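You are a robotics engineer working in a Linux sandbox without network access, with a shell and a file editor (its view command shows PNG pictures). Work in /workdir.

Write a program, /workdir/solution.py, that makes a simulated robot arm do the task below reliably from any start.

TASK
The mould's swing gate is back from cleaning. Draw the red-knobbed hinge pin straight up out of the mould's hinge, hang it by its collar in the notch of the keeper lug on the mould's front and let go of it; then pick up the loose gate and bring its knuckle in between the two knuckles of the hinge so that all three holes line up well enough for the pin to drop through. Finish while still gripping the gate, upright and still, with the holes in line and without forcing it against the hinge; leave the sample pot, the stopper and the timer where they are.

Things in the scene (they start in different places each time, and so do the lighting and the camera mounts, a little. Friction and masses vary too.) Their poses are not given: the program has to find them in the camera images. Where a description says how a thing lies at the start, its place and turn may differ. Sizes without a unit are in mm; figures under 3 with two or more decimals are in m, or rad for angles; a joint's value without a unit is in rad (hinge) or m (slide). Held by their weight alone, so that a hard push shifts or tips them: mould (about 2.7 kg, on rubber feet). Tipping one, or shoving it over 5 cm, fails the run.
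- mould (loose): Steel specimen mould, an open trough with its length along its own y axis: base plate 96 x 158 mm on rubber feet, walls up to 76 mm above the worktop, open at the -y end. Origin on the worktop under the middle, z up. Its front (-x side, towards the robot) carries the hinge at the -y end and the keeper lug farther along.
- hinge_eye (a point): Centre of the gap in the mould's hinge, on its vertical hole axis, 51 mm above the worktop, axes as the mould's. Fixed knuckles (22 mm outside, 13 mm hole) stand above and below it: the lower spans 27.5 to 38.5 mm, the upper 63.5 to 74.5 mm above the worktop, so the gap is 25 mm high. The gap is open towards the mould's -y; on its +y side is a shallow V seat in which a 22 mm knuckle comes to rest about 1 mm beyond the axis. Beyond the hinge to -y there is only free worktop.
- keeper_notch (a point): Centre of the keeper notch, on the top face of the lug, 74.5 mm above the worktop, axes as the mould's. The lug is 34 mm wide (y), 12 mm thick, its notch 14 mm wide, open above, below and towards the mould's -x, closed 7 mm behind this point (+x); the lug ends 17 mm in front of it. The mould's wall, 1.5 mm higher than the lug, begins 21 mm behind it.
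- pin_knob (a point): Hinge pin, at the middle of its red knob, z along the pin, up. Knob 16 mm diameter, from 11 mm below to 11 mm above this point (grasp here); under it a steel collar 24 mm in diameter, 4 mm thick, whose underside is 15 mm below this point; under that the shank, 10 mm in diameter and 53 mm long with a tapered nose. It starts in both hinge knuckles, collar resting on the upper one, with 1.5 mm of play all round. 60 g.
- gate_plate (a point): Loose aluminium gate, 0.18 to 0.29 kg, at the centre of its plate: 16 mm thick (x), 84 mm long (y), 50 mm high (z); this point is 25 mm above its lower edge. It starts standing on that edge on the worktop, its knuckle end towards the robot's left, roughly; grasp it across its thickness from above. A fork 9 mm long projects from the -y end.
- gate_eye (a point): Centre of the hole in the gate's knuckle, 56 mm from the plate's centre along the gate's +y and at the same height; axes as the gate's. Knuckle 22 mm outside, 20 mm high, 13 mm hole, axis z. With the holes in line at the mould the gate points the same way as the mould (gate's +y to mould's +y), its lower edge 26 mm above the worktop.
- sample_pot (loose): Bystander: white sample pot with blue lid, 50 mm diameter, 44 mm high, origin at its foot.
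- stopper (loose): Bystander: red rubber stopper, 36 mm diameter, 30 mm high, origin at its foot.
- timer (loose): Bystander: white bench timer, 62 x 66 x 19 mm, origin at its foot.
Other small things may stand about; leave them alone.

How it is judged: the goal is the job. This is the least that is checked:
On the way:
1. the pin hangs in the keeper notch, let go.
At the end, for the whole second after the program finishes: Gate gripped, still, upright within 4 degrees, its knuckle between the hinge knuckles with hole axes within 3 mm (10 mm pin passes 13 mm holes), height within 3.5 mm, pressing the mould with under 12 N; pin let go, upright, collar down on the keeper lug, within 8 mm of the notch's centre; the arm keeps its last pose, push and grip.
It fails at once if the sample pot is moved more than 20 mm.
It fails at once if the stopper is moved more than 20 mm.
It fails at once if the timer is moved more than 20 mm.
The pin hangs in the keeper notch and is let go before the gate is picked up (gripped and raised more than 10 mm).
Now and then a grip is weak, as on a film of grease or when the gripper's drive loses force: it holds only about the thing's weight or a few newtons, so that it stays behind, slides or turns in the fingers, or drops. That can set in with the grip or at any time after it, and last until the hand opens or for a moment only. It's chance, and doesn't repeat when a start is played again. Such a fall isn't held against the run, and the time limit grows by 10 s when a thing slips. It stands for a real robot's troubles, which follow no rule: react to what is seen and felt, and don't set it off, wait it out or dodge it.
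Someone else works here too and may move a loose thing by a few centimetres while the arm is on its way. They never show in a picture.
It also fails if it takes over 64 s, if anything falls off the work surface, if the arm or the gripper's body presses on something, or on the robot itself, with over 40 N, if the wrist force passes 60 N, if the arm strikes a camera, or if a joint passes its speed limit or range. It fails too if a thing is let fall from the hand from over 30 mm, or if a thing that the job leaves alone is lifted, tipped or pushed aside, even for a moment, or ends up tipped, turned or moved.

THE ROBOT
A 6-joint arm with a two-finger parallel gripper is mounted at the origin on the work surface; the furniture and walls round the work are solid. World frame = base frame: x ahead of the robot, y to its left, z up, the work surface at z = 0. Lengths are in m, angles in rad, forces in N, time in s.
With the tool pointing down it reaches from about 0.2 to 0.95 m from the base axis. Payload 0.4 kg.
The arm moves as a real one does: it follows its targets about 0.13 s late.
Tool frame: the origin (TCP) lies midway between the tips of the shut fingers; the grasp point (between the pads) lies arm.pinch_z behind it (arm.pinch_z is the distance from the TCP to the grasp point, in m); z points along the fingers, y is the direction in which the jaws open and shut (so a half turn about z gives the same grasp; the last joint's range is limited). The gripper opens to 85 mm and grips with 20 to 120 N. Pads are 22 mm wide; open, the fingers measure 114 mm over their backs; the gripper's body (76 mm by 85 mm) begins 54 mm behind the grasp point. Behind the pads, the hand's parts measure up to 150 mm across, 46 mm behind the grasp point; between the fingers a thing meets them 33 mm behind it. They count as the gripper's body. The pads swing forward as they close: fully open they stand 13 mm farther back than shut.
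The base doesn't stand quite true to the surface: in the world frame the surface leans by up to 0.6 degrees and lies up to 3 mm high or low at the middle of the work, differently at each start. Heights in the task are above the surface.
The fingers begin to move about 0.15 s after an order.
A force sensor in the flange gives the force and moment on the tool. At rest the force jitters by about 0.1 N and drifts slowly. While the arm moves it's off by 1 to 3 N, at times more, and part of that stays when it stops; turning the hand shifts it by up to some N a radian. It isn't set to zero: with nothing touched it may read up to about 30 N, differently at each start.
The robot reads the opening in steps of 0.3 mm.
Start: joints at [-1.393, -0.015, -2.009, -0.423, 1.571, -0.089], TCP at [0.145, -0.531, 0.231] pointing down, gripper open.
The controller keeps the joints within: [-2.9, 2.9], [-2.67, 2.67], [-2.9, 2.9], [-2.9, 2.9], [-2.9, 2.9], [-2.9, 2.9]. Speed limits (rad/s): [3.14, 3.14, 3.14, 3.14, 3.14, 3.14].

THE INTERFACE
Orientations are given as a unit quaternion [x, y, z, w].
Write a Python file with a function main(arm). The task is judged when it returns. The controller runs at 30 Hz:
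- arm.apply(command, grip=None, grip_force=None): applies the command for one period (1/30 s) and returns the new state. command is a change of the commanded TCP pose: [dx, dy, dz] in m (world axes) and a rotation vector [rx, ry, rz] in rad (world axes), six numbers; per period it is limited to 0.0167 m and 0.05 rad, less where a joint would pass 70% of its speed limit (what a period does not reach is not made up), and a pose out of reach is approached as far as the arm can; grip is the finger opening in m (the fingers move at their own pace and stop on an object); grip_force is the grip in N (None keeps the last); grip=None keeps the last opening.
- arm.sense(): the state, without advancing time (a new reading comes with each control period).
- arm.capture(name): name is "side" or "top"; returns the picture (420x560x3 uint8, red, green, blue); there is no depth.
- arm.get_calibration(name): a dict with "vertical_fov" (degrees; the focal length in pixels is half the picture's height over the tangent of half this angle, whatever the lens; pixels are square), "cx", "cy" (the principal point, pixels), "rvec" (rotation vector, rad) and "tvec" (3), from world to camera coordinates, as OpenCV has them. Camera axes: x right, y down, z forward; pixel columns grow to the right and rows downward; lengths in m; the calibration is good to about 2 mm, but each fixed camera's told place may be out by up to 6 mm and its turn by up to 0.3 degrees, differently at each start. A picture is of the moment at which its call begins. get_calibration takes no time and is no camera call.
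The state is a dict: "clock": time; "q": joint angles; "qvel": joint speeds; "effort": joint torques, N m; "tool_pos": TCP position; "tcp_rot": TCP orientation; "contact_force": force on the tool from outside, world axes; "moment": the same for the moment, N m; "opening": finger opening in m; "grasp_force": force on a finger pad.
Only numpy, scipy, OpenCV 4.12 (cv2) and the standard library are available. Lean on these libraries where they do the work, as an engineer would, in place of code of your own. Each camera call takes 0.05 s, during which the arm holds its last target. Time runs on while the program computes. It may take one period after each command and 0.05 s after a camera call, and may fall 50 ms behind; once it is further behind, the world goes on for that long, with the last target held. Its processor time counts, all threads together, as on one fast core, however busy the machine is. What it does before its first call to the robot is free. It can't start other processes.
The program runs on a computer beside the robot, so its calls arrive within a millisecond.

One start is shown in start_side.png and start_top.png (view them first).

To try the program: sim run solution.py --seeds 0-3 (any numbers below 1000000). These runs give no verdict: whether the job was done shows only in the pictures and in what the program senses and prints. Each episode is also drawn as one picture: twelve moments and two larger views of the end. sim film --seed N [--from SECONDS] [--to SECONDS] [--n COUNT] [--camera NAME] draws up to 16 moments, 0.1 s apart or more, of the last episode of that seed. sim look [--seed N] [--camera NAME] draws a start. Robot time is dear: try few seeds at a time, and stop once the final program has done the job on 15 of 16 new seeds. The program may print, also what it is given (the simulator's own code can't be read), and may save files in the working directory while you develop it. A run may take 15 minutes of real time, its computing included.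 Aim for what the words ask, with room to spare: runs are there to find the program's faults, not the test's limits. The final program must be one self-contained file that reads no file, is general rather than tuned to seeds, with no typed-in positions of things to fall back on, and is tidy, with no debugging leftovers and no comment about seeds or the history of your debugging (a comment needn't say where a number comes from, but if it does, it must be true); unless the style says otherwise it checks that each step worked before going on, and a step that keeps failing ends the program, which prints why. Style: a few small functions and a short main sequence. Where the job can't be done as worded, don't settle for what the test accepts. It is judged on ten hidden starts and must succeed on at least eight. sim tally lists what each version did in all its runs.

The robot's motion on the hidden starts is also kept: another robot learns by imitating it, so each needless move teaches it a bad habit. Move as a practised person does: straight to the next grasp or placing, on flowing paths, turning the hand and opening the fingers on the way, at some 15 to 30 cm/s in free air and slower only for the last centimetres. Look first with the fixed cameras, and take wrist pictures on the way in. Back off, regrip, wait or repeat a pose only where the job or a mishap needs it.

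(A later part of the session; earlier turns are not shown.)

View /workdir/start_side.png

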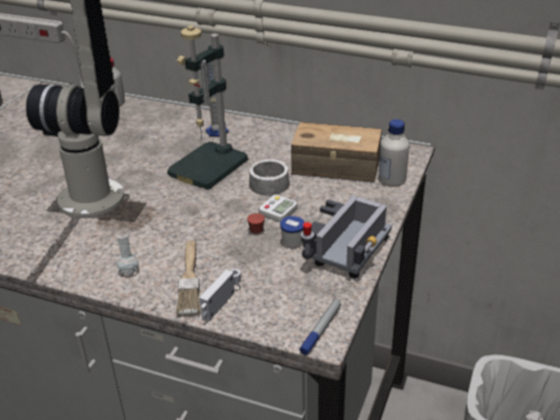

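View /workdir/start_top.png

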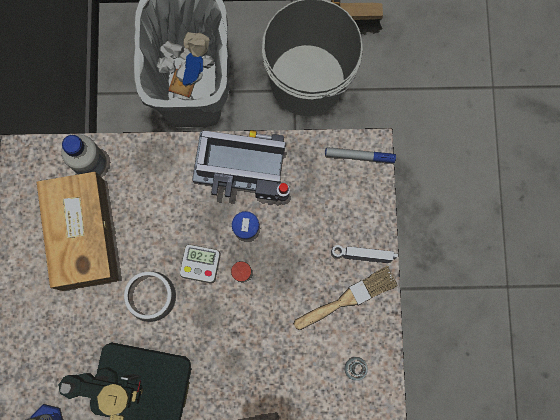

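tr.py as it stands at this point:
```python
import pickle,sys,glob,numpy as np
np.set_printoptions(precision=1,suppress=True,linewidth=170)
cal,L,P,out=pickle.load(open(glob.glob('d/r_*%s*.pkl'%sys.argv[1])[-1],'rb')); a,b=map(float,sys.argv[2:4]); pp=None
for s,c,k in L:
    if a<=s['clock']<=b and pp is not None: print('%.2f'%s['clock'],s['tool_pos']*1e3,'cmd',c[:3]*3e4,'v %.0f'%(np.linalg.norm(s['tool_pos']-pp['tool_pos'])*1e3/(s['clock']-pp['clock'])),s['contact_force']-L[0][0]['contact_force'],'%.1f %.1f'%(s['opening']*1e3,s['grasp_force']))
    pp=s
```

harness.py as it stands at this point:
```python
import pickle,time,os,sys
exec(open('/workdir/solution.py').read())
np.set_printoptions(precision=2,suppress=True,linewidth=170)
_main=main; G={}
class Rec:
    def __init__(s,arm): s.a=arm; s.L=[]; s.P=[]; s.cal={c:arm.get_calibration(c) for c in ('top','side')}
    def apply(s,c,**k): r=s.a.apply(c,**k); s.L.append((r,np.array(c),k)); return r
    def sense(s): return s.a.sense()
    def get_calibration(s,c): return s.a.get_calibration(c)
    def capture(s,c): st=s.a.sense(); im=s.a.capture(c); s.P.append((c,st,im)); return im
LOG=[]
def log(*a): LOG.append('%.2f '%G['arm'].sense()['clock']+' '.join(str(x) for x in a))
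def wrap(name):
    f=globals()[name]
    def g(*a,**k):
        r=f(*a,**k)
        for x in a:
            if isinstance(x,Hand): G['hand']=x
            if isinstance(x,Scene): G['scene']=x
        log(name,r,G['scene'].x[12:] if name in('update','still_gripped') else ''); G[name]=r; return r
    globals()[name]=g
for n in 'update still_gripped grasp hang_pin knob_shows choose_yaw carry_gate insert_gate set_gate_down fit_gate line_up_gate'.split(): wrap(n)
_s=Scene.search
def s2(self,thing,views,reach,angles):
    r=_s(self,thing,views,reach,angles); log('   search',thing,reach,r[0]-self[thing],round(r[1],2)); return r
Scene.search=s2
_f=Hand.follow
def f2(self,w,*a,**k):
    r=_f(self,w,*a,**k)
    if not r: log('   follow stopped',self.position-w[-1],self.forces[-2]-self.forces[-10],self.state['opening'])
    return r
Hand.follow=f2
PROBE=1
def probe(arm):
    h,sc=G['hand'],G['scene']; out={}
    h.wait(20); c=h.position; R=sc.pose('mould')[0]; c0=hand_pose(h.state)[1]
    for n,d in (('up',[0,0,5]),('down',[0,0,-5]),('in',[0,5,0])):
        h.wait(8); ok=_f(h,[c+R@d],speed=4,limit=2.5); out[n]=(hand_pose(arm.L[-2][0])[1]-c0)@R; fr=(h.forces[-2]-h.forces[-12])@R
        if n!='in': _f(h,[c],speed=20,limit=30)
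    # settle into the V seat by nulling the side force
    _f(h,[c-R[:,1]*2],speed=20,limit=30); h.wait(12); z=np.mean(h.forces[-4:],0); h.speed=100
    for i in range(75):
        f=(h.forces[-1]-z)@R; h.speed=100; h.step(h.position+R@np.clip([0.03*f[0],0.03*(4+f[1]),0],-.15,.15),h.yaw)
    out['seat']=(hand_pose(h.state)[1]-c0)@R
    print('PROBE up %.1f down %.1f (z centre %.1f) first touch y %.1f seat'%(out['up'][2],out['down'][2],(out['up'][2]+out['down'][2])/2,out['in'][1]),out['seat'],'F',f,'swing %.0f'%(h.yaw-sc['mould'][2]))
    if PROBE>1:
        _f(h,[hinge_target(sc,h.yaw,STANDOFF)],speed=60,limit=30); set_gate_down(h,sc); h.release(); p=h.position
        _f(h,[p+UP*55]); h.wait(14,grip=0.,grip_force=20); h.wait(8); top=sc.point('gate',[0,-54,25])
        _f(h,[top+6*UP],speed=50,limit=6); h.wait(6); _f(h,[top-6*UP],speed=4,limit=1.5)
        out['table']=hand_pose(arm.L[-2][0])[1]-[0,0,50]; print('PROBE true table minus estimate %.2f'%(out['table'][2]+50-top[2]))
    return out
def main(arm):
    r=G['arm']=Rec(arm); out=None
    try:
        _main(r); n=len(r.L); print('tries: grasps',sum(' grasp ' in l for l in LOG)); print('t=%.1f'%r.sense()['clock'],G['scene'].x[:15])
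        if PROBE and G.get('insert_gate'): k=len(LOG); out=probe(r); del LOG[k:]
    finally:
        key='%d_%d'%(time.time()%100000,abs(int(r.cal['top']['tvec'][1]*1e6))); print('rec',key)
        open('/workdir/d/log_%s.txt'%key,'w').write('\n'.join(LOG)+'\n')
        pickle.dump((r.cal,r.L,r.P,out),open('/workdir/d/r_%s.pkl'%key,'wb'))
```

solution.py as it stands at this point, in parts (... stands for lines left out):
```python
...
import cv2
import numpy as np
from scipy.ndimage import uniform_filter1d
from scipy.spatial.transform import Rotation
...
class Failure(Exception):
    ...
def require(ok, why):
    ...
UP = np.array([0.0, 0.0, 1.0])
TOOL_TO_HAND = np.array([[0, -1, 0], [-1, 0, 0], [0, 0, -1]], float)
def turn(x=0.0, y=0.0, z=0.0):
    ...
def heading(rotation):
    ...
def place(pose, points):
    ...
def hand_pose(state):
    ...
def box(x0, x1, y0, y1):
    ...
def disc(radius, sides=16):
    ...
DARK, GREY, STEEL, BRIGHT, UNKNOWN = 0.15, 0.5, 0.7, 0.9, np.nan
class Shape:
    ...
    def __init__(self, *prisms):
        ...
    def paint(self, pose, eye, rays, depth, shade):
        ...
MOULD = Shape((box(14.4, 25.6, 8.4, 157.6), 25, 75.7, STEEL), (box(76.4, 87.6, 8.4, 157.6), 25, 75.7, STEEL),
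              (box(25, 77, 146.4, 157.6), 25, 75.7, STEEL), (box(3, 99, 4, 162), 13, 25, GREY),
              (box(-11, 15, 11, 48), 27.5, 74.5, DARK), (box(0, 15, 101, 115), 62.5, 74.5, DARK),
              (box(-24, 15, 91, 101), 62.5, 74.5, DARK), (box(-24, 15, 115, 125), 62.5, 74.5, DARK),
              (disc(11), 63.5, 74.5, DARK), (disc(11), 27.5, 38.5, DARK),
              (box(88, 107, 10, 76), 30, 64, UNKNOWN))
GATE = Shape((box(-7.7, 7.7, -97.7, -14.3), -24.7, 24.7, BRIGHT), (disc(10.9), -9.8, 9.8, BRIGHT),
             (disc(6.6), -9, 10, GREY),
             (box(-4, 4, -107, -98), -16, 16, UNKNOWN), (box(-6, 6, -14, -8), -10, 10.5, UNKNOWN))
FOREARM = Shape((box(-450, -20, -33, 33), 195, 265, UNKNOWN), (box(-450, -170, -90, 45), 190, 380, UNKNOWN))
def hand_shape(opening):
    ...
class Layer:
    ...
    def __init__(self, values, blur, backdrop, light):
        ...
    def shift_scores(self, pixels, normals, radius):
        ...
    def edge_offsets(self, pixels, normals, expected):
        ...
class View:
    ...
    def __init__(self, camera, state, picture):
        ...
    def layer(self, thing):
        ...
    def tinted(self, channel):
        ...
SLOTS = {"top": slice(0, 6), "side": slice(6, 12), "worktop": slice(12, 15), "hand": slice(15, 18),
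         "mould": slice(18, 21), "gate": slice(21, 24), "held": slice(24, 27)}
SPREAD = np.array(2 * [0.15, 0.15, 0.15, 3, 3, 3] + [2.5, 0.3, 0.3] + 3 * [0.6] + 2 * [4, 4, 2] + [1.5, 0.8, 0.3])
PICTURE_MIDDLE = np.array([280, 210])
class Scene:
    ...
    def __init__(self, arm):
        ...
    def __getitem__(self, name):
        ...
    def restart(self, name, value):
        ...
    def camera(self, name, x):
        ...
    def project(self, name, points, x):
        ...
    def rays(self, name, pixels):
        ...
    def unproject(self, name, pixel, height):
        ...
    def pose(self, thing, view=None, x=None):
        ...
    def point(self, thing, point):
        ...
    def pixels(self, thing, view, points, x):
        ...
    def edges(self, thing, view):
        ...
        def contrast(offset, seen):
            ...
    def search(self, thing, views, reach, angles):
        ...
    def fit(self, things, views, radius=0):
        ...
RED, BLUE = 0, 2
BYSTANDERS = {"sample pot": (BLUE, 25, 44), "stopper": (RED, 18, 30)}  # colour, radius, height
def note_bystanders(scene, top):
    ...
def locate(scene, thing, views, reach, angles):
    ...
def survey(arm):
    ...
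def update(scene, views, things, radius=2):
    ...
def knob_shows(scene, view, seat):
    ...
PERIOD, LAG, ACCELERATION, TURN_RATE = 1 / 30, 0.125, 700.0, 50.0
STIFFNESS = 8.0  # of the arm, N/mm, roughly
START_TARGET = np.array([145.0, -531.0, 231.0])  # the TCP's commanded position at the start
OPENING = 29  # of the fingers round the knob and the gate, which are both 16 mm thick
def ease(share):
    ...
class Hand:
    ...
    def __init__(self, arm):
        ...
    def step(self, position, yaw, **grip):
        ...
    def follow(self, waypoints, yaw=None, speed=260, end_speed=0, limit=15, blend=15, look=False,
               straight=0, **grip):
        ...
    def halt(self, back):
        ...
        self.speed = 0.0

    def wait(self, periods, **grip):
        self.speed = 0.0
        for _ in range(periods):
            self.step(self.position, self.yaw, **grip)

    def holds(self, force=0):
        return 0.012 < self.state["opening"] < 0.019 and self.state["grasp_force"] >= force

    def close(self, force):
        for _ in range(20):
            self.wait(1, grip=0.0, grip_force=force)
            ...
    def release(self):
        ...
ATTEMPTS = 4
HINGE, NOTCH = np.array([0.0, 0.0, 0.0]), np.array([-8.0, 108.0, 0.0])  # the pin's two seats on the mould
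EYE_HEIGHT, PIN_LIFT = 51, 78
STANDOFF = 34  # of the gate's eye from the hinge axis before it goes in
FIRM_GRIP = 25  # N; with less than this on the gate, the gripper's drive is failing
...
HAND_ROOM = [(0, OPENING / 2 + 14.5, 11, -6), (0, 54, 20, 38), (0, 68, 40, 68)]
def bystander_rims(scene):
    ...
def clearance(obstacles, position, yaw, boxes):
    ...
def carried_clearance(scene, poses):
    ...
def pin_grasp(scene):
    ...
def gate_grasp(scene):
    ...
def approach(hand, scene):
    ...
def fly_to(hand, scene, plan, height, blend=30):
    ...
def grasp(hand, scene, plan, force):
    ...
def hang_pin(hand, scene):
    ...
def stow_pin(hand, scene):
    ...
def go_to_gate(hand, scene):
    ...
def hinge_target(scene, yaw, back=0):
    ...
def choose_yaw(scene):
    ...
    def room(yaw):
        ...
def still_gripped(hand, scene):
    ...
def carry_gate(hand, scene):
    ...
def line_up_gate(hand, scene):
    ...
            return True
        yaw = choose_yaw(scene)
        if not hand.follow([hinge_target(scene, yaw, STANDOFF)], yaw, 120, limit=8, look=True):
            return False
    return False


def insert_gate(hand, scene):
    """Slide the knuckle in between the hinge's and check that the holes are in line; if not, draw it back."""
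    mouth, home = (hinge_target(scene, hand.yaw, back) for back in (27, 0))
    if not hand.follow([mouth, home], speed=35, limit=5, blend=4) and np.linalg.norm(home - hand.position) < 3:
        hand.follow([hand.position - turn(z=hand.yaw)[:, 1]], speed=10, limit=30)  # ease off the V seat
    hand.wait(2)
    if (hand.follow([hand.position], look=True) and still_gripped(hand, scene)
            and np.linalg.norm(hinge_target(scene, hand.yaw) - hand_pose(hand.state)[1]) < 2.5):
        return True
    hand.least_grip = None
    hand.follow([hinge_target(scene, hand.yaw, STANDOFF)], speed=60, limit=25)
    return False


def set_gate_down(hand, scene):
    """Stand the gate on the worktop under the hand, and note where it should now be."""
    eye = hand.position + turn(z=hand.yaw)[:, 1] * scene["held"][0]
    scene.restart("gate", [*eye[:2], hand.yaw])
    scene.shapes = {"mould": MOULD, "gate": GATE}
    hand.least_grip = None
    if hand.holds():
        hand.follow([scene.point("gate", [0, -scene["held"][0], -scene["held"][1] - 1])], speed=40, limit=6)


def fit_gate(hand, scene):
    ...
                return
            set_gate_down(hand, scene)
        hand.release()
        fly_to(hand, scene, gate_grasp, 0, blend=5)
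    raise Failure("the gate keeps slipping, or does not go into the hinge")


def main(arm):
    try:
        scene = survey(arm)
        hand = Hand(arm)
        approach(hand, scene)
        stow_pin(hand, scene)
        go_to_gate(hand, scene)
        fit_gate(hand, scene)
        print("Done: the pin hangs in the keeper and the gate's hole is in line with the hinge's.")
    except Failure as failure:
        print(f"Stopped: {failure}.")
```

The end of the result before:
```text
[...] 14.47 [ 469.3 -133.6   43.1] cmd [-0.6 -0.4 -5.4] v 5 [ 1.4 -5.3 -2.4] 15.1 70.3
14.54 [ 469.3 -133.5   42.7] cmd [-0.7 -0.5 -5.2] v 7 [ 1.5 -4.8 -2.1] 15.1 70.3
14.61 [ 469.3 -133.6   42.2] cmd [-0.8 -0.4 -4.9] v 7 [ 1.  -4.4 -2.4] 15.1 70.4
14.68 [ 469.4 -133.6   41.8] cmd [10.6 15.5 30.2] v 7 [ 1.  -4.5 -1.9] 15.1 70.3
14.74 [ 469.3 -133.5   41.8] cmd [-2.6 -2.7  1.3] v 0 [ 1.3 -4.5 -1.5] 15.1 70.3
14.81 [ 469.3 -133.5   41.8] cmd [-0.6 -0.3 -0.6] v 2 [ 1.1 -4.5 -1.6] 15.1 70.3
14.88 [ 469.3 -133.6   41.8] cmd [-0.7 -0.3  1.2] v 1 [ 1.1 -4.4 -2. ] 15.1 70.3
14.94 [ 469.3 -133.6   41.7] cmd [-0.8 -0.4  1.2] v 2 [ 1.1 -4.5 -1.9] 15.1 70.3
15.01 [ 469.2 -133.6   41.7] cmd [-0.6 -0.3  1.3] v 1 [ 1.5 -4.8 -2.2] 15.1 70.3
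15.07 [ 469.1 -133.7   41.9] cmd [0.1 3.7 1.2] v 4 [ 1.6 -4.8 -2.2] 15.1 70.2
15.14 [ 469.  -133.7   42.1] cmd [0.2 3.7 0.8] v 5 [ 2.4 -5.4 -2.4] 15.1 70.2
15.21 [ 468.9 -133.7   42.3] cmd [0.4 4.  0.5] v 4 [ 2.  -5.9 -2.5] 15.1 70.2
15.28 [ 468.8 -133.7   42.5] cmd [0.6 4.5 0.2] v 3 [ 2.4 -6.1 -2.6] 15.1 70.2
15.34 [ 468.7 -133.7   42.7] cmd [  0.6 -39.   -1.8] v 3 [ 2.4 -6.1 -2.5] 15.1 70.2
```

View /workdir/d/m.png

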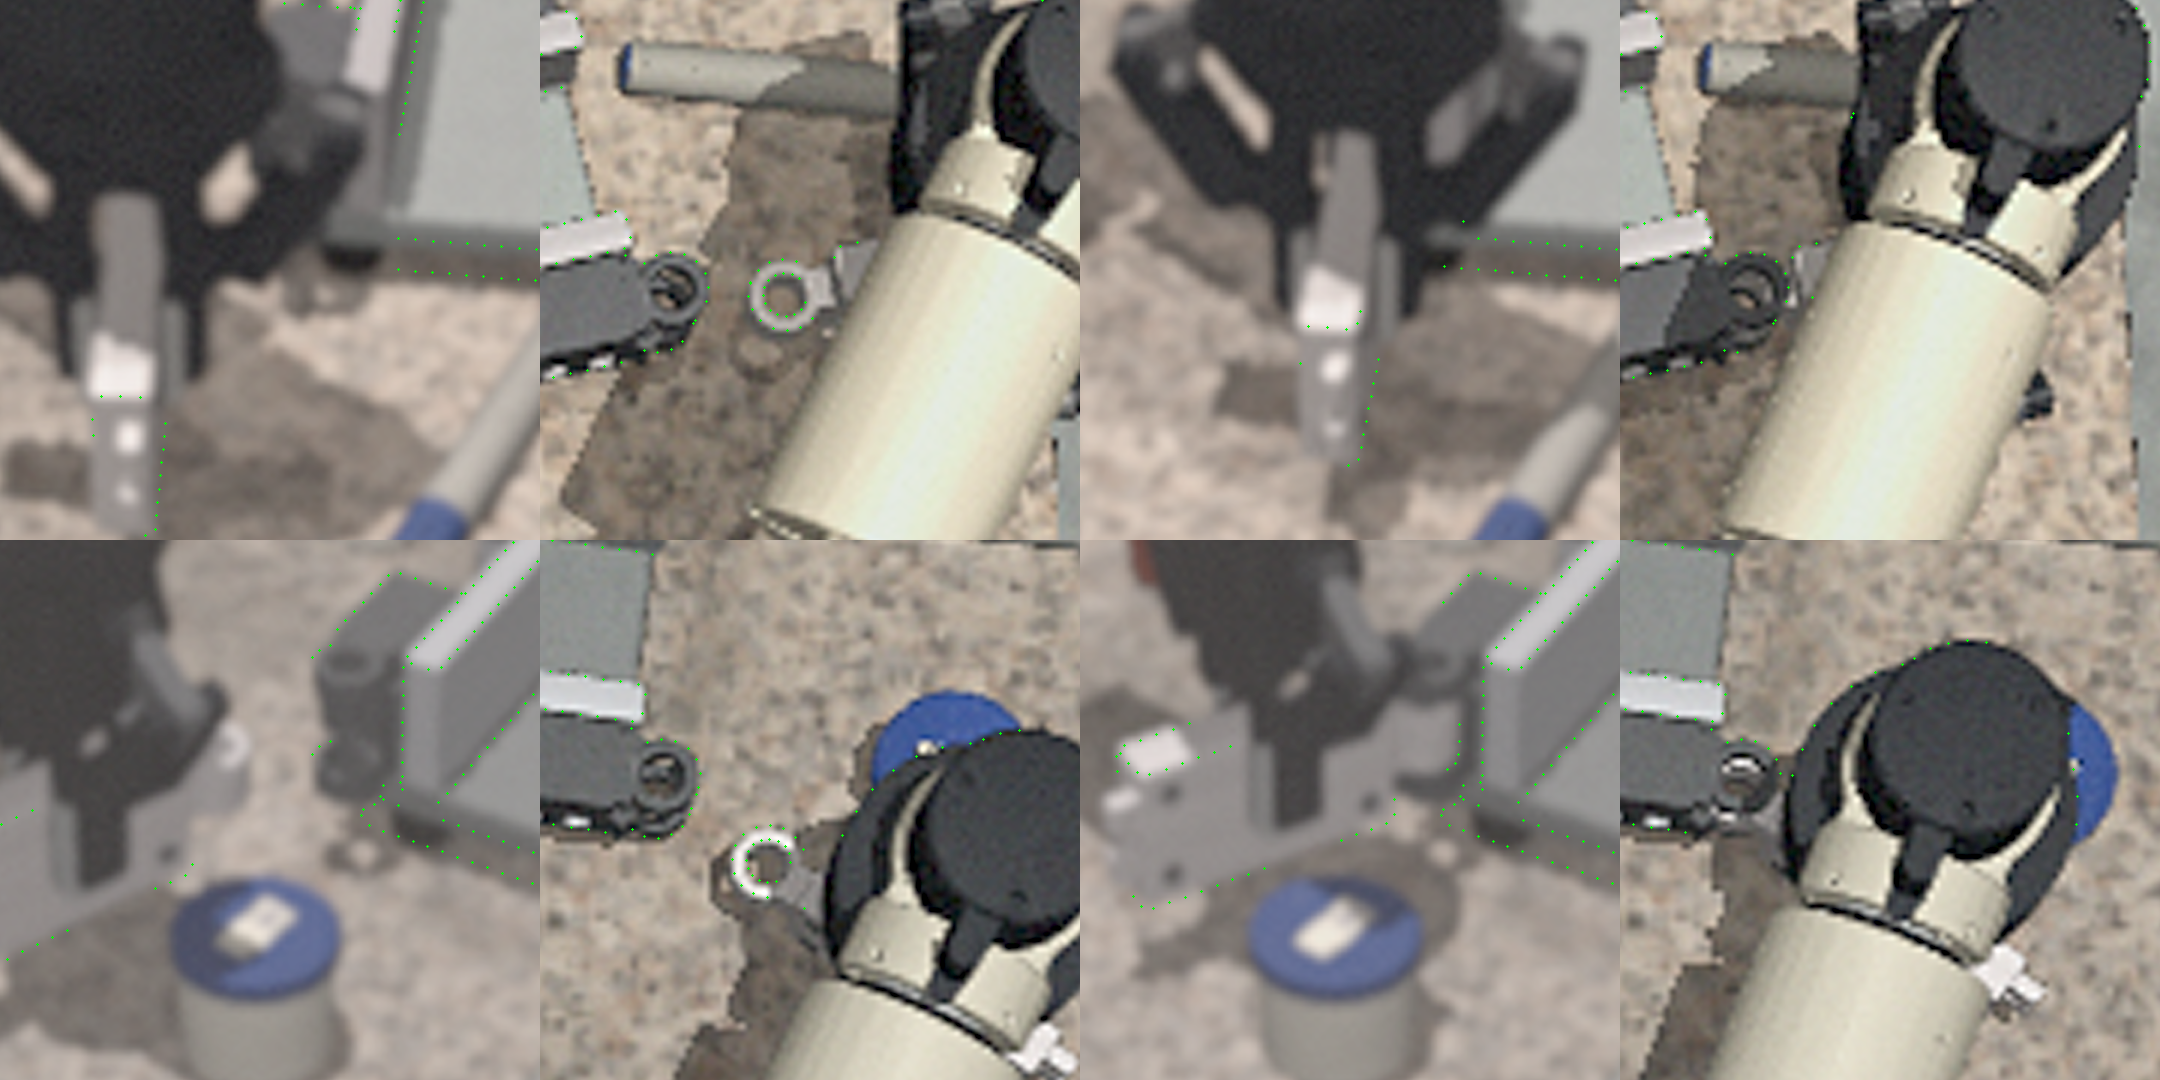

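```bash
cd /workdir; python3 - <<'E'
s=open('solution.py').read()
def rep(a,b):
    global s
    assert a in s,a; s=s.replace(a,b)
def cut(a,b,new):
    global s
    i=s.index(a); j=s.index(b); s=s[:i]+new+s[j:]
rep('''    def holds(self''','''    def rest_against(self, direction, zero, travel):
        """Creep until lightly touching, which takes up the joints' play. False if nothing is met."""
        start, touching, self.speed = self.position, 0, 0.0
        for _ in range(60):
            push = (zero - self.forces[-1]) @ direction
            touching = touching + 1 if 2 < push < 5.5 else 0
            if touching == 6 or (self.position - start) @ direction > travel:
                break
            self.step(self.position + direction * 6 * PERIOD * np.clip(1 - push / 3.5, -1, 1) ** 3, self.yaw)
        return touching == 6

    def holds(self''')
cut("def insert_gate","def set_gate_down",'''def insert_gate(hand, scene):
    """Slide the knuckle in between the hinge's to rest in the V seat, and check it; if amiss, draw it back."""
    mouth, home = (hinge_target(scene, hand.yaw, back) for back in (27, 0))
    inward = turn(z=scene["mould"][2])[:, 1]
    hand.follow([mouth, home], speed=35, limit=5, blend=4)
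    zero = np.median(hand.forces[-15:], 0)
    if (np.linalg.norm(home - hand.position) < 3.5 and hand.rest_against(inward, zero, travel=4.5)
            and hand.follow([hand.position], look=True) and still_gripped(hand, scene)
            and np.linalg.norm(hinge_target(scene, hand.yaw) + inward - hand_pose(hand.state)[1]) < 2.5):
        return True
    hand.least_grip = None
    hand.follow([hinge_target(scene, hand.yaw, STANDOFF)], speed=60, limit=25)
    return False


''')
open('solution.py','w').write(s)
h=open('harness.py').read()
a=h.index("PROBE=1"); b=h.index("def main(arm)")
h=h[:a]+'''PROBE=1
def probe(arm):
    h,sc=G['hand'],G['scene']; R=sc.pose('mould')[0]; t=hinge_target(sc,h.yaw); P=[];F=[];T=[]
    for i in range(32):
        s=arm.apply(np.zeros(6)); P.append((hand_pose(s)[1]-t)@R); F.append(s['contact_force'])
    P=np.array(P); v=np.linalg.norm(np.diff(P,axis=0),axis=1).max()*30
    h.state=s; h.wait(1); _f(h,[h.position-R[:,1]*2.5],speed=15,limit=30); h.wait(8); z=np.mean(h.forces[-3:],0)
    print('HOLD offset first',P[0],'last',P[-1],'vmax %.1f'%v,'force first',(F[0]-z)@R,'last',(F[-1]-z)@R,'swing %.0f grip %.0f'%(h.yaw-sc['mould'][2],s['grasp_force']))
'''+h[b:]
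open('harness.py','w').write(h)
E
mv d/log_* d/old; sim run harness.py --seeds 43,45,8,11 | grep -v drawn; grep -h -e stopped -e 'held' d/log_*
```

```text
seed 43: ran (15.77 s, 0.71 s of it while the program computed)
  peaks (forces smoothed over 0.04 s; joint_speed as a share of its limit): {'wrist_N': 6.67, 'joint_speed': 0.32}
  printed:
    Done: the pin hangs in the keeper and the gate's hole is in line with the hinge's.
    tries: grasps 2
    t=12.9 [-0.1   0.04 -0.27 -2.64 -1.62 -1.7  -0.07  0.22  0.26  0.09  2.94  1.17  2.14  0.17 -0.18]
    HOLD offset first [0.12 1.95 0.42] last [0.09 1.97 0.36] vmax 2.3 force first [-1.2  -1.15 -0.06] last [-0.6  -0.76  0.27] swing 0 grip 69
    rec 14529_476721
seed 45: ran (15.93 s, 0.73 s of it while the program computed)
  peaks (forces smoothed over 0.04 s; joint_speed as a share of its limit): {'wrist_N': 5.99, 'joint_speed': 0.46}
  printed:
    Done: the pin hangs in the keeper and the gate's hole is in line with the hinge's.
    tries: grasps 2
    t=13.1 [ 0.05  0.1  -0.    1.69 -4.75 -1.42  0.11 -0.17 -0.1  -1.19 -0.33  2.71  3.44  0.19  0.23]
    HOLD offset first [0.45 1.81 0.59] last [0.51 1.87 0.72] vmax 2.1 force first [-0.99 -1.13  0.9 ] last [-1.63 -1.14  0.65] swing -30 grip 70
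    rec 14516_504765
seed 8: ran (16.21 s, 0.71 s of it while the program computed)
  peaks (forces smoothed over 0.04 s; joint_speed as a share of its limit): {'wrist_N': 5.72, 'joint_speed': 0.21}; upsets: ['gate was moved 16 mm at 2.8 s']
  printed:
    Done: the pin hangs in the keeper and the gate's hole is in line with the hinge's.
    tries: grasps 2
    t=13.3 [-0.08  0.1  -0.06  0.41 -1.72 -0.96 -0.03 -0.01  0.16 -0.42  3.78 -0.43 -1.05  0.02 -0.42]
    HOLD offset first [0.36 0.84 0.32] last [0.38 0.85 0.31] vmax 2.1 force first [-1.5  -2.1   1.64] last [-1.54 -2.23  1.49] swing -12 grip 70
    rec 14530_488901
seed 11: ran (15.57 s, 0.77 s of it while the program computed)
  peaks (forces smoothed over 0.04 s; joint_speed as a share of its limit): {'wrist_N': 5.77, 'joint_speed': 0.33}
  printed:
    Done: the pin hangs in the keeper and the gate's hole is in line with the hinge's.
    tries: grasps 2
    t=12.7 [-0.22  0.09  0.   -0.97  2.5  -0.12  0.13 -0.06 -0.03  0.57  1.68 -0.87 -2.08  0.32  0.06]
    HOLD offset first [0.1  1.67 0.7 ] last [0.39 1.92 0.88] vmax 2.6 force first [ 2.28 -4.12 -0.91] last [ 2.25 -4.   -1.13] swing 0 grip 70
    rec 14524_493095
4 run
6.83    follow stopped [0.43 0.36 5.12] [-1.39 -0.23  5.16] 0.014508
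10.14    search held 30 [0. 0. 0.] 0.67
10.14    search held 1.5 [0. 0. 0.] 0.67
11.08    search held 30 [0. 0. 0.] 0.67
11.08    search held 1.5 [0. 0. 1.] 0.67
13.02    search held 30 [ 0.  -1.5  0. ] 0.55
13.02    search held 1.5 [ 0.  -1.5  0. ] 0.55
6.68    follow stopped [-0.37  0.76  4.28] [-1.97  1.34  3.79] 0.014508
10.17    search held 30 [0. 0. 0.] 0.57
10.22    search held 1.5 [0. 0. 0.] 0.57
10.87    search held 30 [0. 0. 0.] 0.57
10.92    search held 1.5 [0. 0. 1.] 0.58
12.65    search held 30 [0. 0. 0.] 0.47
12.70    search held 1.5 [0. 0. 0.] 0.47
6.70    follow stopped [0.77 0.61 4.24] [-0.24  0.65  4.14] 0.014508
9.68    search held 30 [0. 0. 0.] 0.67
9.73    search held 1.5 [0. 0. 0.] 0.67
10.86    search held 30 [0. 0. 0.] 0.67
10.86    search held 1.5 [ 0.  0. -1.] 0.67
12.86    search held 30 [0. 0. 0.] 0.59
12.86    search held 1.5 [ 0.  0. -1.] 0.6
7.13    follow stopped [0.46 0.51 5.32] [-1.39  1.04  5.  ] 0.014508
10.72    search held 30 [ 0.  -4.5 -3. ] 0.66
10.77    search held 1.5 [ 0.  0. -1.] 0.67
11.46    search held 30 [ 0.  -1.5 -3. ] 0.66
11.46    search held 1.5 [ 0.  0. -1.] 0.68
13.29    search held 30 [0. 0. 0.] 0.62
13.29    search held 1.5 [0. 0. 0.] 0.62
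```

```bash
cd /workdir; mv d/log_* d/old; cat > inj.txt <<'E'

PROBE=0
_apply=Rec.apply; S={'n':0,'k':None,'done':False,'pk':None,'pdone':False}
def ap(s,c,**k):
    h=G.get('hand'); sc=G.get('scene'); fake=False
    if sc is not None and h is not None and 'held' in sc.shapes and not S['done']:
        S['n']+=1
        if S['n']==START: k.update(grip=0.018)
        if S['n']==START+DUR: k.update(grip=0.)
        fake=FAKE and S['n']>=START
        if k.get('grip',0)>.025: S['done']=True
    elif sc is not None and S['n']: S['done']=True
    if PIN=='drop' and h is not None and not S['pdone'] and h.least_grip==0 and h.position[1]>sc['mould'][1]+90 and h.position[2]<125:
        S['pk']=(S['pk'] or 0)+1
        if S['pk']==1: k.update(grip=0.018)
        if S['pk']==6: k.update(grip=0.); S['pdone']=True
    r=_apply(s,c,**k)
    if fake: r=dict(r,opening=.0151,grasp_force=70.)
    return r
Rec.apply=ap
E
mk(){ cp harness.py $1; [ $5 = slide ] && sed -i "2s/.*/exec(open('\/workdir\/solution.py').read().replace('HINGE + 84 * UP','HINGE + 93 * UP').replace('offset = hand.position -','offset = hand.position - 9 * UP -'))/" $1; echo "START,DUR,FAKE,PIN=$2,$3,$4,'$5'" >> $1; cat inj.txt >> $1; }
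mk iA.py 1 500 True slide; mk iB.py 22 7 True drop; mk iC.py 20 500 False none;  mk iD.py 45 7 True none
(sim run iA.py --seeds 100; sim run iB.py --seeds 101; sim run iC.py --seeds 102; sim run iD.py --seeds 103) ; for f in d/log_*; do echo $f; grep -v -e update -e 'search mould' $f | cut -c1-110; done
```

```text
seed 100: ran (18.1 s, 0.9 s of it while the program computed)
  peaks (forces smoothed over 0.04 s; joint_speed as a share of its limit): {'wrist_N': 15.55, 'joint_speed': 0.45}
  printed:
    Done: the pin hangs in the keeper and the gate's hole is in line with the hinge's.
    tries: grasps 3
    t=16.8 [-0.08  0.2  -0.01  3.71  0.24 -0.1   0.05 -0.18  0.03  0.02  5.92  2.93 -0.36  0.02  0.17]
    rec 14599_484745
seed 100 drawn, picture: /workdir/pics/film_22_100.png
1 run
seed 101: ran (18.39 s, 0.76 s of it while the program computed)
  peaks (forces smoothed over 0.04 s; joint_speed as a share of its limit): {'wrist_N': 13.42, 'joint_speed': 0.24}
  printed:
    Done: the pin hangs in the keeper and the gate's hole is in line with the hinge's.
    tries: grasps 3
    t=17.0 [ 0.01  0.14 -0.18 -2.62  0.08  1.59  0.11 -0.05 -0.02 -2.11  7.3   1.82 -1.66  0.23 -0.16]
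    rec 14647_492141
seed 101 drawn, picture: /workdir/pics/film_23_101.png
1 run
seed 102: ran (16.72 s, 0.92 s of it while the program computed)
  peaks (forces smoothed over 0.04 s; joint_speed as a share of its limit): {'wrist_N': 5.03, 'joint_speed': 0.29}; upsets: ['gate was moved 26 mm at 3.3 s']
  printed:
    Stopped: what is to be grasped does not stay in one place.
    tries: grasps 2
    t=15.4 [ 0.07  0.02 -0.05 -4.12 -4.89 -2.78 -0.12 -0.16  0.13  0.45  6.27 -0.34 -1.09  0.39  0.49]
    rec 14684_483579
seed 102 drawn, picture: /workdir/pics/film_24_102.png
1 run
seed 103: ran (20.0 s, 1.07 s of it while the program computed)
  peaks (forces smoothed over 0.04 s; joint_speed as a share of its limit): {'wrist_N': 13.48, 'joint_speed': 0.2}; upsets: ['gate was moved 18 mm at 2.0 s']
  printed:
    Done: the pin hangs in the keeper and the gate's hole is in line with the hinge's.
    tries: grasps 3
    t=18.7 [ 0.05 -0.18 -0.05 -6.17  1.12  4.15  0.27 -0.27  0.11 -0.88 -3.9   3.18 -2.48  0.26  0.01]
    rec 14727_499154
seed 103 drawn, picture: /workdir/pics/film_25_103.png
1 run
d/log_14599_484745.txt
0.64    search gate 250 [ 11. -79. -16.] 0.7
0.64    search gate 15 [0. 0. 0.] 0.76
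4.11 grasp True 
6.54    follow stopped [-0.12  0.33  7.59] [0.73 0.07 3.71] 0.013392000000000001
6.54 hang_pin True 
7.14    search gate 60 [0. 0. 0.] 0.75
8.57    search gate 60 [0. 0. 0.] 0.71
8.62 knob_shows True 
9.56 grasp True 
9.56 choose_yaw -66.46732675257608 
10.19    search held 30 [ -1.5 -30.   -6. ] 0.41
10.24    search held 1.5 [0. 0. 0.] 0.0
10.24 still_gripped False [  -0.16    0.04    0.22    0.18    0.     -0.61  452.61  -57.15  -15.48  505.03 -13
10.24 carry_gate False 
11.07    follow stopped [ 0.76 -0.03 37.83] [-0.26  1.09  4.04] 0.018135000000000002
11.07 set_gate_down None 
11.71    search gate 60 [-1.5  0.   0. ] 0.64
12.69 grasp True 
12.69 choose_yaw -66.47441146368703 
13.32    search held 30 [0. 0. 0.] 0.66
13.38    search held 1.5 [0. 0. 0.] 0.66
13.38 still_gripped True [   0.02    0.01    0.18   -0.03    0.18   -0.61  452.96  -57.39  -15.44  503.82 -133
14.68 carry_gate True 
14.73    search held 30 [0. 0. 0.] 0.72
14.73    search held 1.5 [0. 0. 0.] 0.72
14.73 still_gripped True [  -0.28    0.01    0.18    0.17    0.11    0.37  452.92  -57.37  -15.5   503.82 -133
14.73 line_up_gate True 
16.75    search held 30 [0. 0. 0.] 0.55
16.80    search held 1.5 [0. 0. 1.] 0.56
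16.80 still_gripped True [  -0.36    0.02    0.17    0.11   -0.26   -0.04  452.99  -57.29  -15.47  503.81 -133
16.80 insert_gate True 
16.80 fit_gate None 
d/log_14647_492141.txt
0.60    search gate 250 [-94.  -98.5   0. ] 0.72
0.60    search gate 15 [0. 0. 2.] 0.78
4.40 grasp True 
6.37    follow stopped [-0.13 -0.27 13.33] [ 0.72 -0.23  0.16] 0.007254
6.37 hang_pin False 
7.77 knob_shows False 
8.10    search gate 60 [0. 0. 0.] 0.7
9.43    search gate 60 [0. 0. 0.] 0.59
9.43 knob_shows True 
10.42 grasp True 
10.42 choose_yaw 3.3153383960986997 
10.78    search held 30 [0. 0. 0.] 0.67
10.78    search held 1.5 [ 0.  0. -1.] 0.68
10.78 still_gripped True [  -1.24    0.26   -0.06    0.12    0.05   -0.1   503.75   -2.25    3.28  407.61 -143
11.87 carry_gate True 
11.92    search held 30 [-15. -30. -18.] 0.38
11.92    search held 1.5 [ 1.5 -1.5  0. ] 0.06
11.92 still_gripped False [  -1.34    0.26   -0.08    0.18    0.09    0.09  503.72   -2.25    3.26  407.59 -14
11.92 line_up_gate False 
12.28    follow stopped [ 1.4  -1.47 30.61] [ 5.65 -1.15 -5.71] 0.013392000000000001
12.28 set_gate_down None 
12.98    search gate 60 [  1.5 -13.5   0. ] 0.57
13.25    search gate 60 [0. 0. 0.] 0.64
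14.15 grasp True 
14.15 choose_yaw 3.2073342662574524 
14.52    search held 30 [0. 0. 0.] 0.66
14.52    search held 1.5 [0. 0. 0.] 0.66
14.52 still_gripped True [ -1.52   0.24  -0.12   0.21   0.12  -0.01 503.79  -2.26   3.26 507.42 -49.98   3.22 
14.88 carry_gate True 
14.93    search held 30 [0. 0. 0.] 0.65
14.93    search held 1.5 [ 0.  0. -1.] 0.67
14.93 still_gripped True [ -1.59   0.24  -0.14   0.13   0.04   0.11 503.88  -2.24   3.26 507.47 -49.96   3.22 
14.93 line_up_gate True 
17.03    search held 30 [ 0.  -4.5 -3. ] 0.58
17.03    search held 1.5 [ 0.  0. -1.] 0.61
17.03 still_gripped True [ -1.66   0.23  -0.16   0.1   -0.01   0.09 503.87  -2.13   3.21 507.48 -49.95   3.23 
17.03 insert_gate True 
17.03 fit_gate None 
d/log_14684_483579.txt
0.65    search gate 250 [140. -10.   0.] 0.67
0.65    search gate 15 [3. 0. 0.] 0.73
4.42 grasp True 
7.02    follow stopped [0.25 0.08 5.35] [-0.04 -0.29  3.53] 0.014508
7.02 hang_pin True 
7.62    search gate 60 [-24.    7.5   0. ] 0.73
9.05    search gate 60 [0. 0. 0.] 0.66
9.11 knob_shows True 
10.01 grasp True 
10.01 choose_yaw -3.797578094499242 
10.69    search held 30 [0. 0. 0.] 0.65
10.69    search held 1.5 [0. 0. 1.] 0.65
10.69 still_gripped True [ -1.09   0.35   0.34   0.13   0.17   0.11 458.75  19.18  -6.75 599.6  -17.08   1.25 
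11.96 carry_gate True 
12.02    search held 30 [-16.5 -27.    0. ] 0.23
12.02    search held 1.5 [ 0.  -1.5  1. ] 0.16
12.02 still_gripped False [ -1.03   0.36   0.39   0.15  -0.04  -0.09 458.51  19.44  -6.86 599.54 -16.97   1.24
12.02 line_up_gate False 
12.72 set_gate_down None 
13.65    search gate 60 [  1.5 -37.5 -12. ] 0.18
14.13    search gate 60 [-33.  51.  -8.] 0.18
14.78    search gate 60 [-49.5  25.5   0. ] 0.18
15.37    search gate 60 [ 3.  40.5  8. ] 0.22
d/log_14727_499154.txt
0.64    search gate 250 [-97. -91.   8.] 0.73
0.64    search gate 15 [0. 0. 2.] 0.77
4.28 grasp True 
6.88    follow stopped [-0.07  0.03  4.98] [-1.25  0.46  2.87] 0.014508
6.88 hang_pin True 
7.47    search gate 60 [  0. -18.   0.] 0.71
9.04    search gate 60 [0. 0. 0.] 0.64
9.10 knob_shows True 
10.03 grasp True 
10.03 choose_yaw 12.435923683333646 
10.46    search held 30 [0. 0. 0.] 0.7
10.46    search held 1.5 [0. 0. 0.] 0.7
10.46 still_gripped True [  -2.09    0.2     0.07    0.23    0.21   -0.02  513.74  -60.76   12.43  410.   -156
11.43 carry_gate True 
11.47    search held 30 [0. 0. 0.] 0.7
11.53    search held 1.5 [0. 0. 0.] 0.7
11.53 still_gripped True [  -2.14    0.22    0.06    0.26    0.3     0.18  513.76  -60.87   12.42  409.97 -156
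11.53 line_up_gate True 
13.06    search held 30 [-13.5  -9.    9. ] 0.6
13.11    search held 1.5 [ 0.  -1.5  1. ] 0.46
13.11 still_gripped True [  -2.22    0.23    0.04    0.14    0.2     0.26  513.66  -60.77   12.38  409.95 -156
13.74 insert_gate False 
14.18    follow stopped [ 0.96  2.48 27.74] [ 2.77 -2.7  -5.15] 0.014508
14.18 set_gate_down None 
14.91    search gate 60 [1.5 0.  0. ] 0.64
15.86 grasp True 
15.86 choose_yaw 12.399675577251687 
16.27    search held 30 [0. 0. 0.] 0.71
16.27    search held 1.5 [0. 0. 0.] 0.71
16.27 still_gripped True [ -2.35   0.24   0.02   0.24   0.27   0.19 513.72 -60.81  12.39 522.68 -94.84  11.75 
16.54 carry_gate True 
16.59    search held 30 [0. 0. 0.] 0.7
16.64    search held 1.5 [0. 0. 1.] 0.7
16.64 still_gripped True [ -2.41   0.25   0.01   0.1    0.21   0.24 513.78 -60.83  12.41 522.69 -94.86  11.75 
16.64 line_up_gate True 
18.70    search held 30 [-1.5  7.5  3. ] 0.58
18.70    search held 1.5 [-1.5  1.5  0. ] 0.54
18.70 still_gripped True [ -2.48   0.26   0.01   0.09   0.15   0.21 513.71 -60.75  12.36 522.69 -94.87  11.75 
18.70 insert_gate True 
18.70 fit_gate None
```

View /workdir/pics/film_24_102.png

View /workdir/pics/film_22_100.png

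```bash
cd /workdir; python3 tr.py 14684 10.5 12.1 | awk 'NR%2==0'; sim tally | tail -8
```

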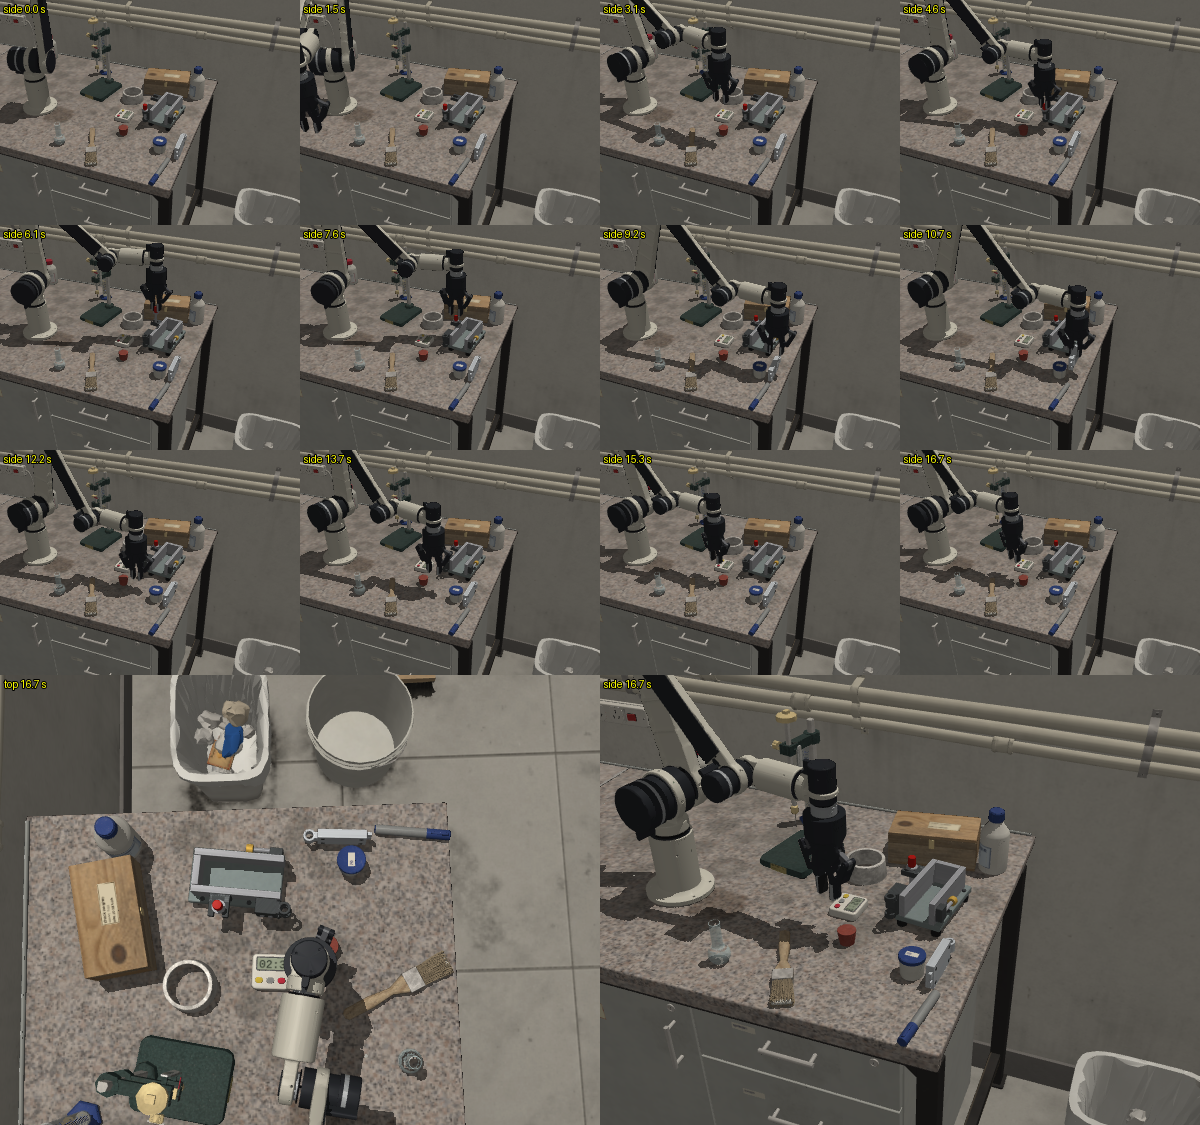

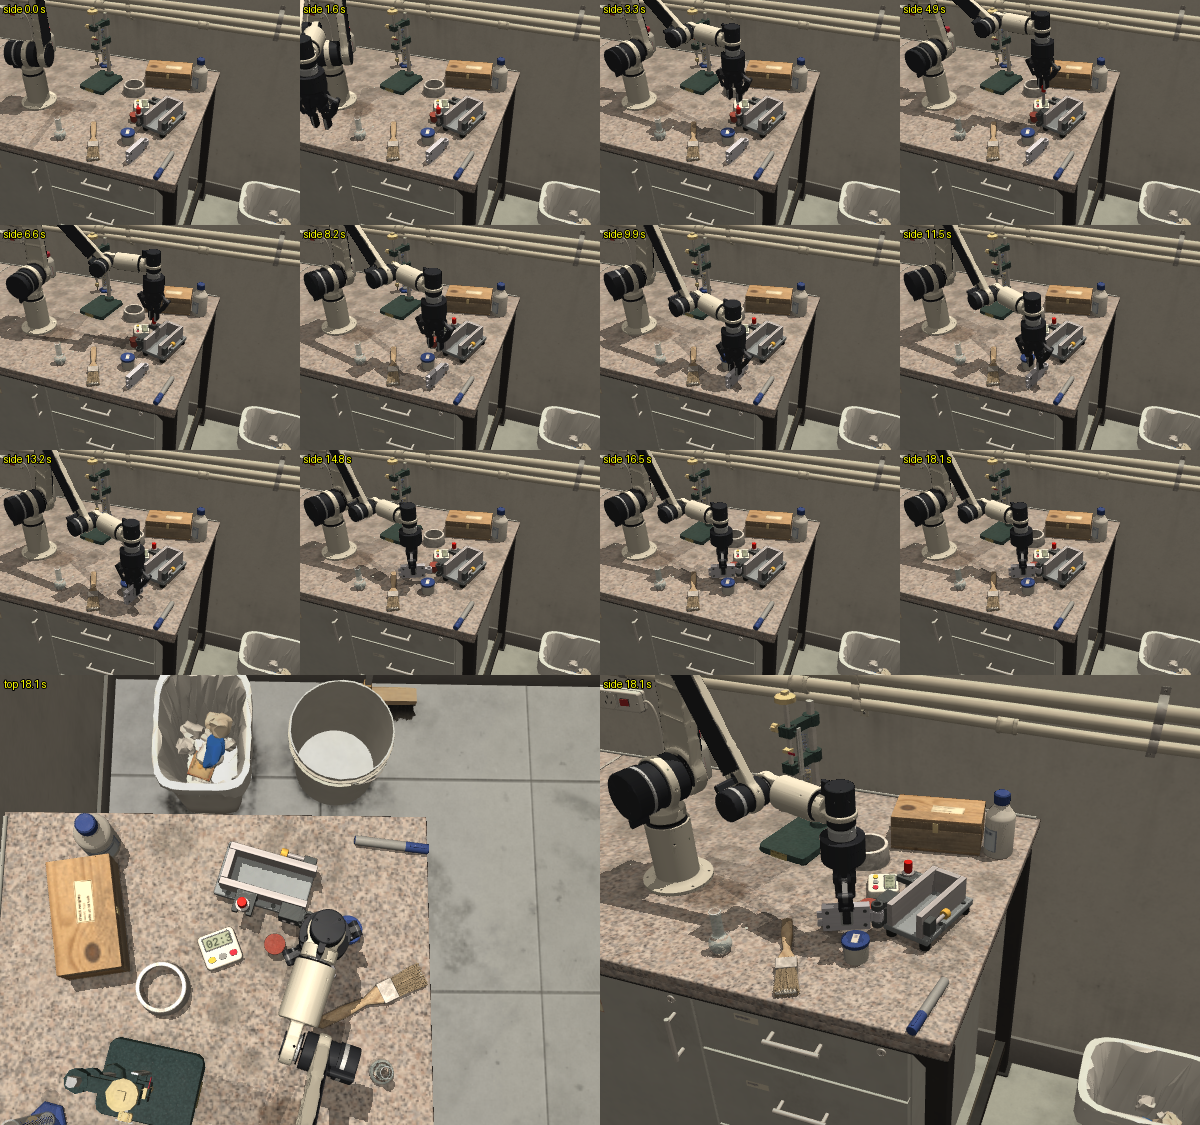

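```text
10.56 [599.6 -55.4  52.1] cmd [ 0.   0.  85.8] v 89 [ 0.4  0.3 -2.3] 15.1 70.9
10.72 [600.5 -55.6  63.5] cmd [  0.4 -19.7  63.6] v 64 [ 0.9  0.2 -2.3] 15.1 70.9
10.79 [600.  -55.7  64.9] cmd [  1.5 -68.1  61.9] v 25 [ 0.6  0.4 -3.8] 15.1 70.9
10.86 [599.8 -57.4  67.6] cmd [ -52.8 -109.3    5.1] v 59 [ 0.5  1.7 -2.7] 15.1 70.9
10.93 [599.5 -61.9  71. ] cmd [-202.1    7.5    0. ] v 91 [ 0.1  0.5 -3.3] 15.1 70.9
10.99 [595.9 -67.   74.7] cmd [-218.5   25.6    0. ] v 120 [1.5 0.6 1. ] 17.9 0.4
11.06 [585.6 -71.2  76. ] cmd [-218.5   25.6    0. ] v 183 [ 0.9 -1.2  1.3] 18.1 0.0
11.12 [572.9 -69.6  76.2] cmd [-218.5   25.6    0. ] v 199 [1.2 0.4 0.2] 18.1 0.0
11.19 [559.1 -67.7  76.3] cmd [-218.5   25.6    0. ] v 212 [1.  1.5 0.6] 18.1 0.0
11.26 [544.8 -65.8  76.3] cmd [-218.5   25.6    0. ] v 217 [ 0.4  0.9 -0.6] 18.1 0.0
11.32 [530.4 -63.9  76.3] cmd [-218.5   25.6    0. ] v 218 [1.1 1.2 0.7] 18.1 0.0
11.39 [515.9 -61.9  76.4] cmd [-218.5   25.6    0. ] v 219 [-0.1  1.   0. ] 18.1 0.0
11.46 [501.4 -59.7  76.4] cmd [-218.5   25.6    0. ] v 220 [0.7 1.1 0.5] 18.1 0.0
11.53 [486.9 -57.6  76.4] cmd [-174.1   20.4  -40. ] v 220 [1.4 1.7 0.6] 18.1 0.0
11.59 [473.7 -56.2  75.6] cmd [ -33.1    3.9 -145.3] v 187 [0.1 1.5 1.1] 18.1 0.0
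11.66 [464.9 -55.1  71.5] cmd [   0.     0.  -141.7] v 139 [0.7 0.4 0.9] 18.1 0.0
11.78 [458.7 -54.3  59.7] cmd [   0.    0. -104.] v 113 [-0.1  0.4  0.4] 18.1 0.0
11.84 [457.9 -54.2  54.6] cmd [ -1.5   1.5 -66.4] v 77 [-0.2  1.2  0.3] 18.1 0.0
11.91 [456.9 -53.9  48.7] cmd [ -1.5   1.5 -12.8] v 90 [ 1.3  0.9 -0.1] 18.1 0.0
12.08 [454.9 -53.4  40.7] cmd [ -1.4   1.1 -41.5] v 19 [-0.6  0.1  0.5] 18.1 0.0
version 4, h2.py: 4 runs, on seeds 0,3-4,12; peak wrist force 8 N, highest fall 0 mm, largest shift of a thing to be left alone 3 mm
version 5, harness.py: 8 runs, on seeds 14,20,24,27,29,43; peak wrist force 33 N, highest fall 0 mm, largest shift of a thing to be left alone 0 mm
version 6, harness.py: 4 runs, on seeds 8,11,43,45; peak wrist force 7 N, highest fall 0 mm, largest shift of a thing to be left alone 0 mm
version 7, iA.py: 1 runs, on seeds 100; peak wrist force 16 N, highest fall 0 mm, largest shift of a thing to be left alone 0 mm
version 8, iB.py: 1 runs, on seeds 101; peak wrist force 13 N, highest fall 20 mm, largest shift of a thing to be left alone 0 mm
version 9, iC.py: 1 runs, on seeds 102; peak wrist force 5 N, highest fall 38 mm, largest shift of a thing to be left alone 14 mm
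version 10, iD.py: 1 runs, on seeds 103; peak wrist force 14 N, highest fall 5 mm, largest shift of a thing to be left alone 0 mm
The program as it stands hasn't run.
```

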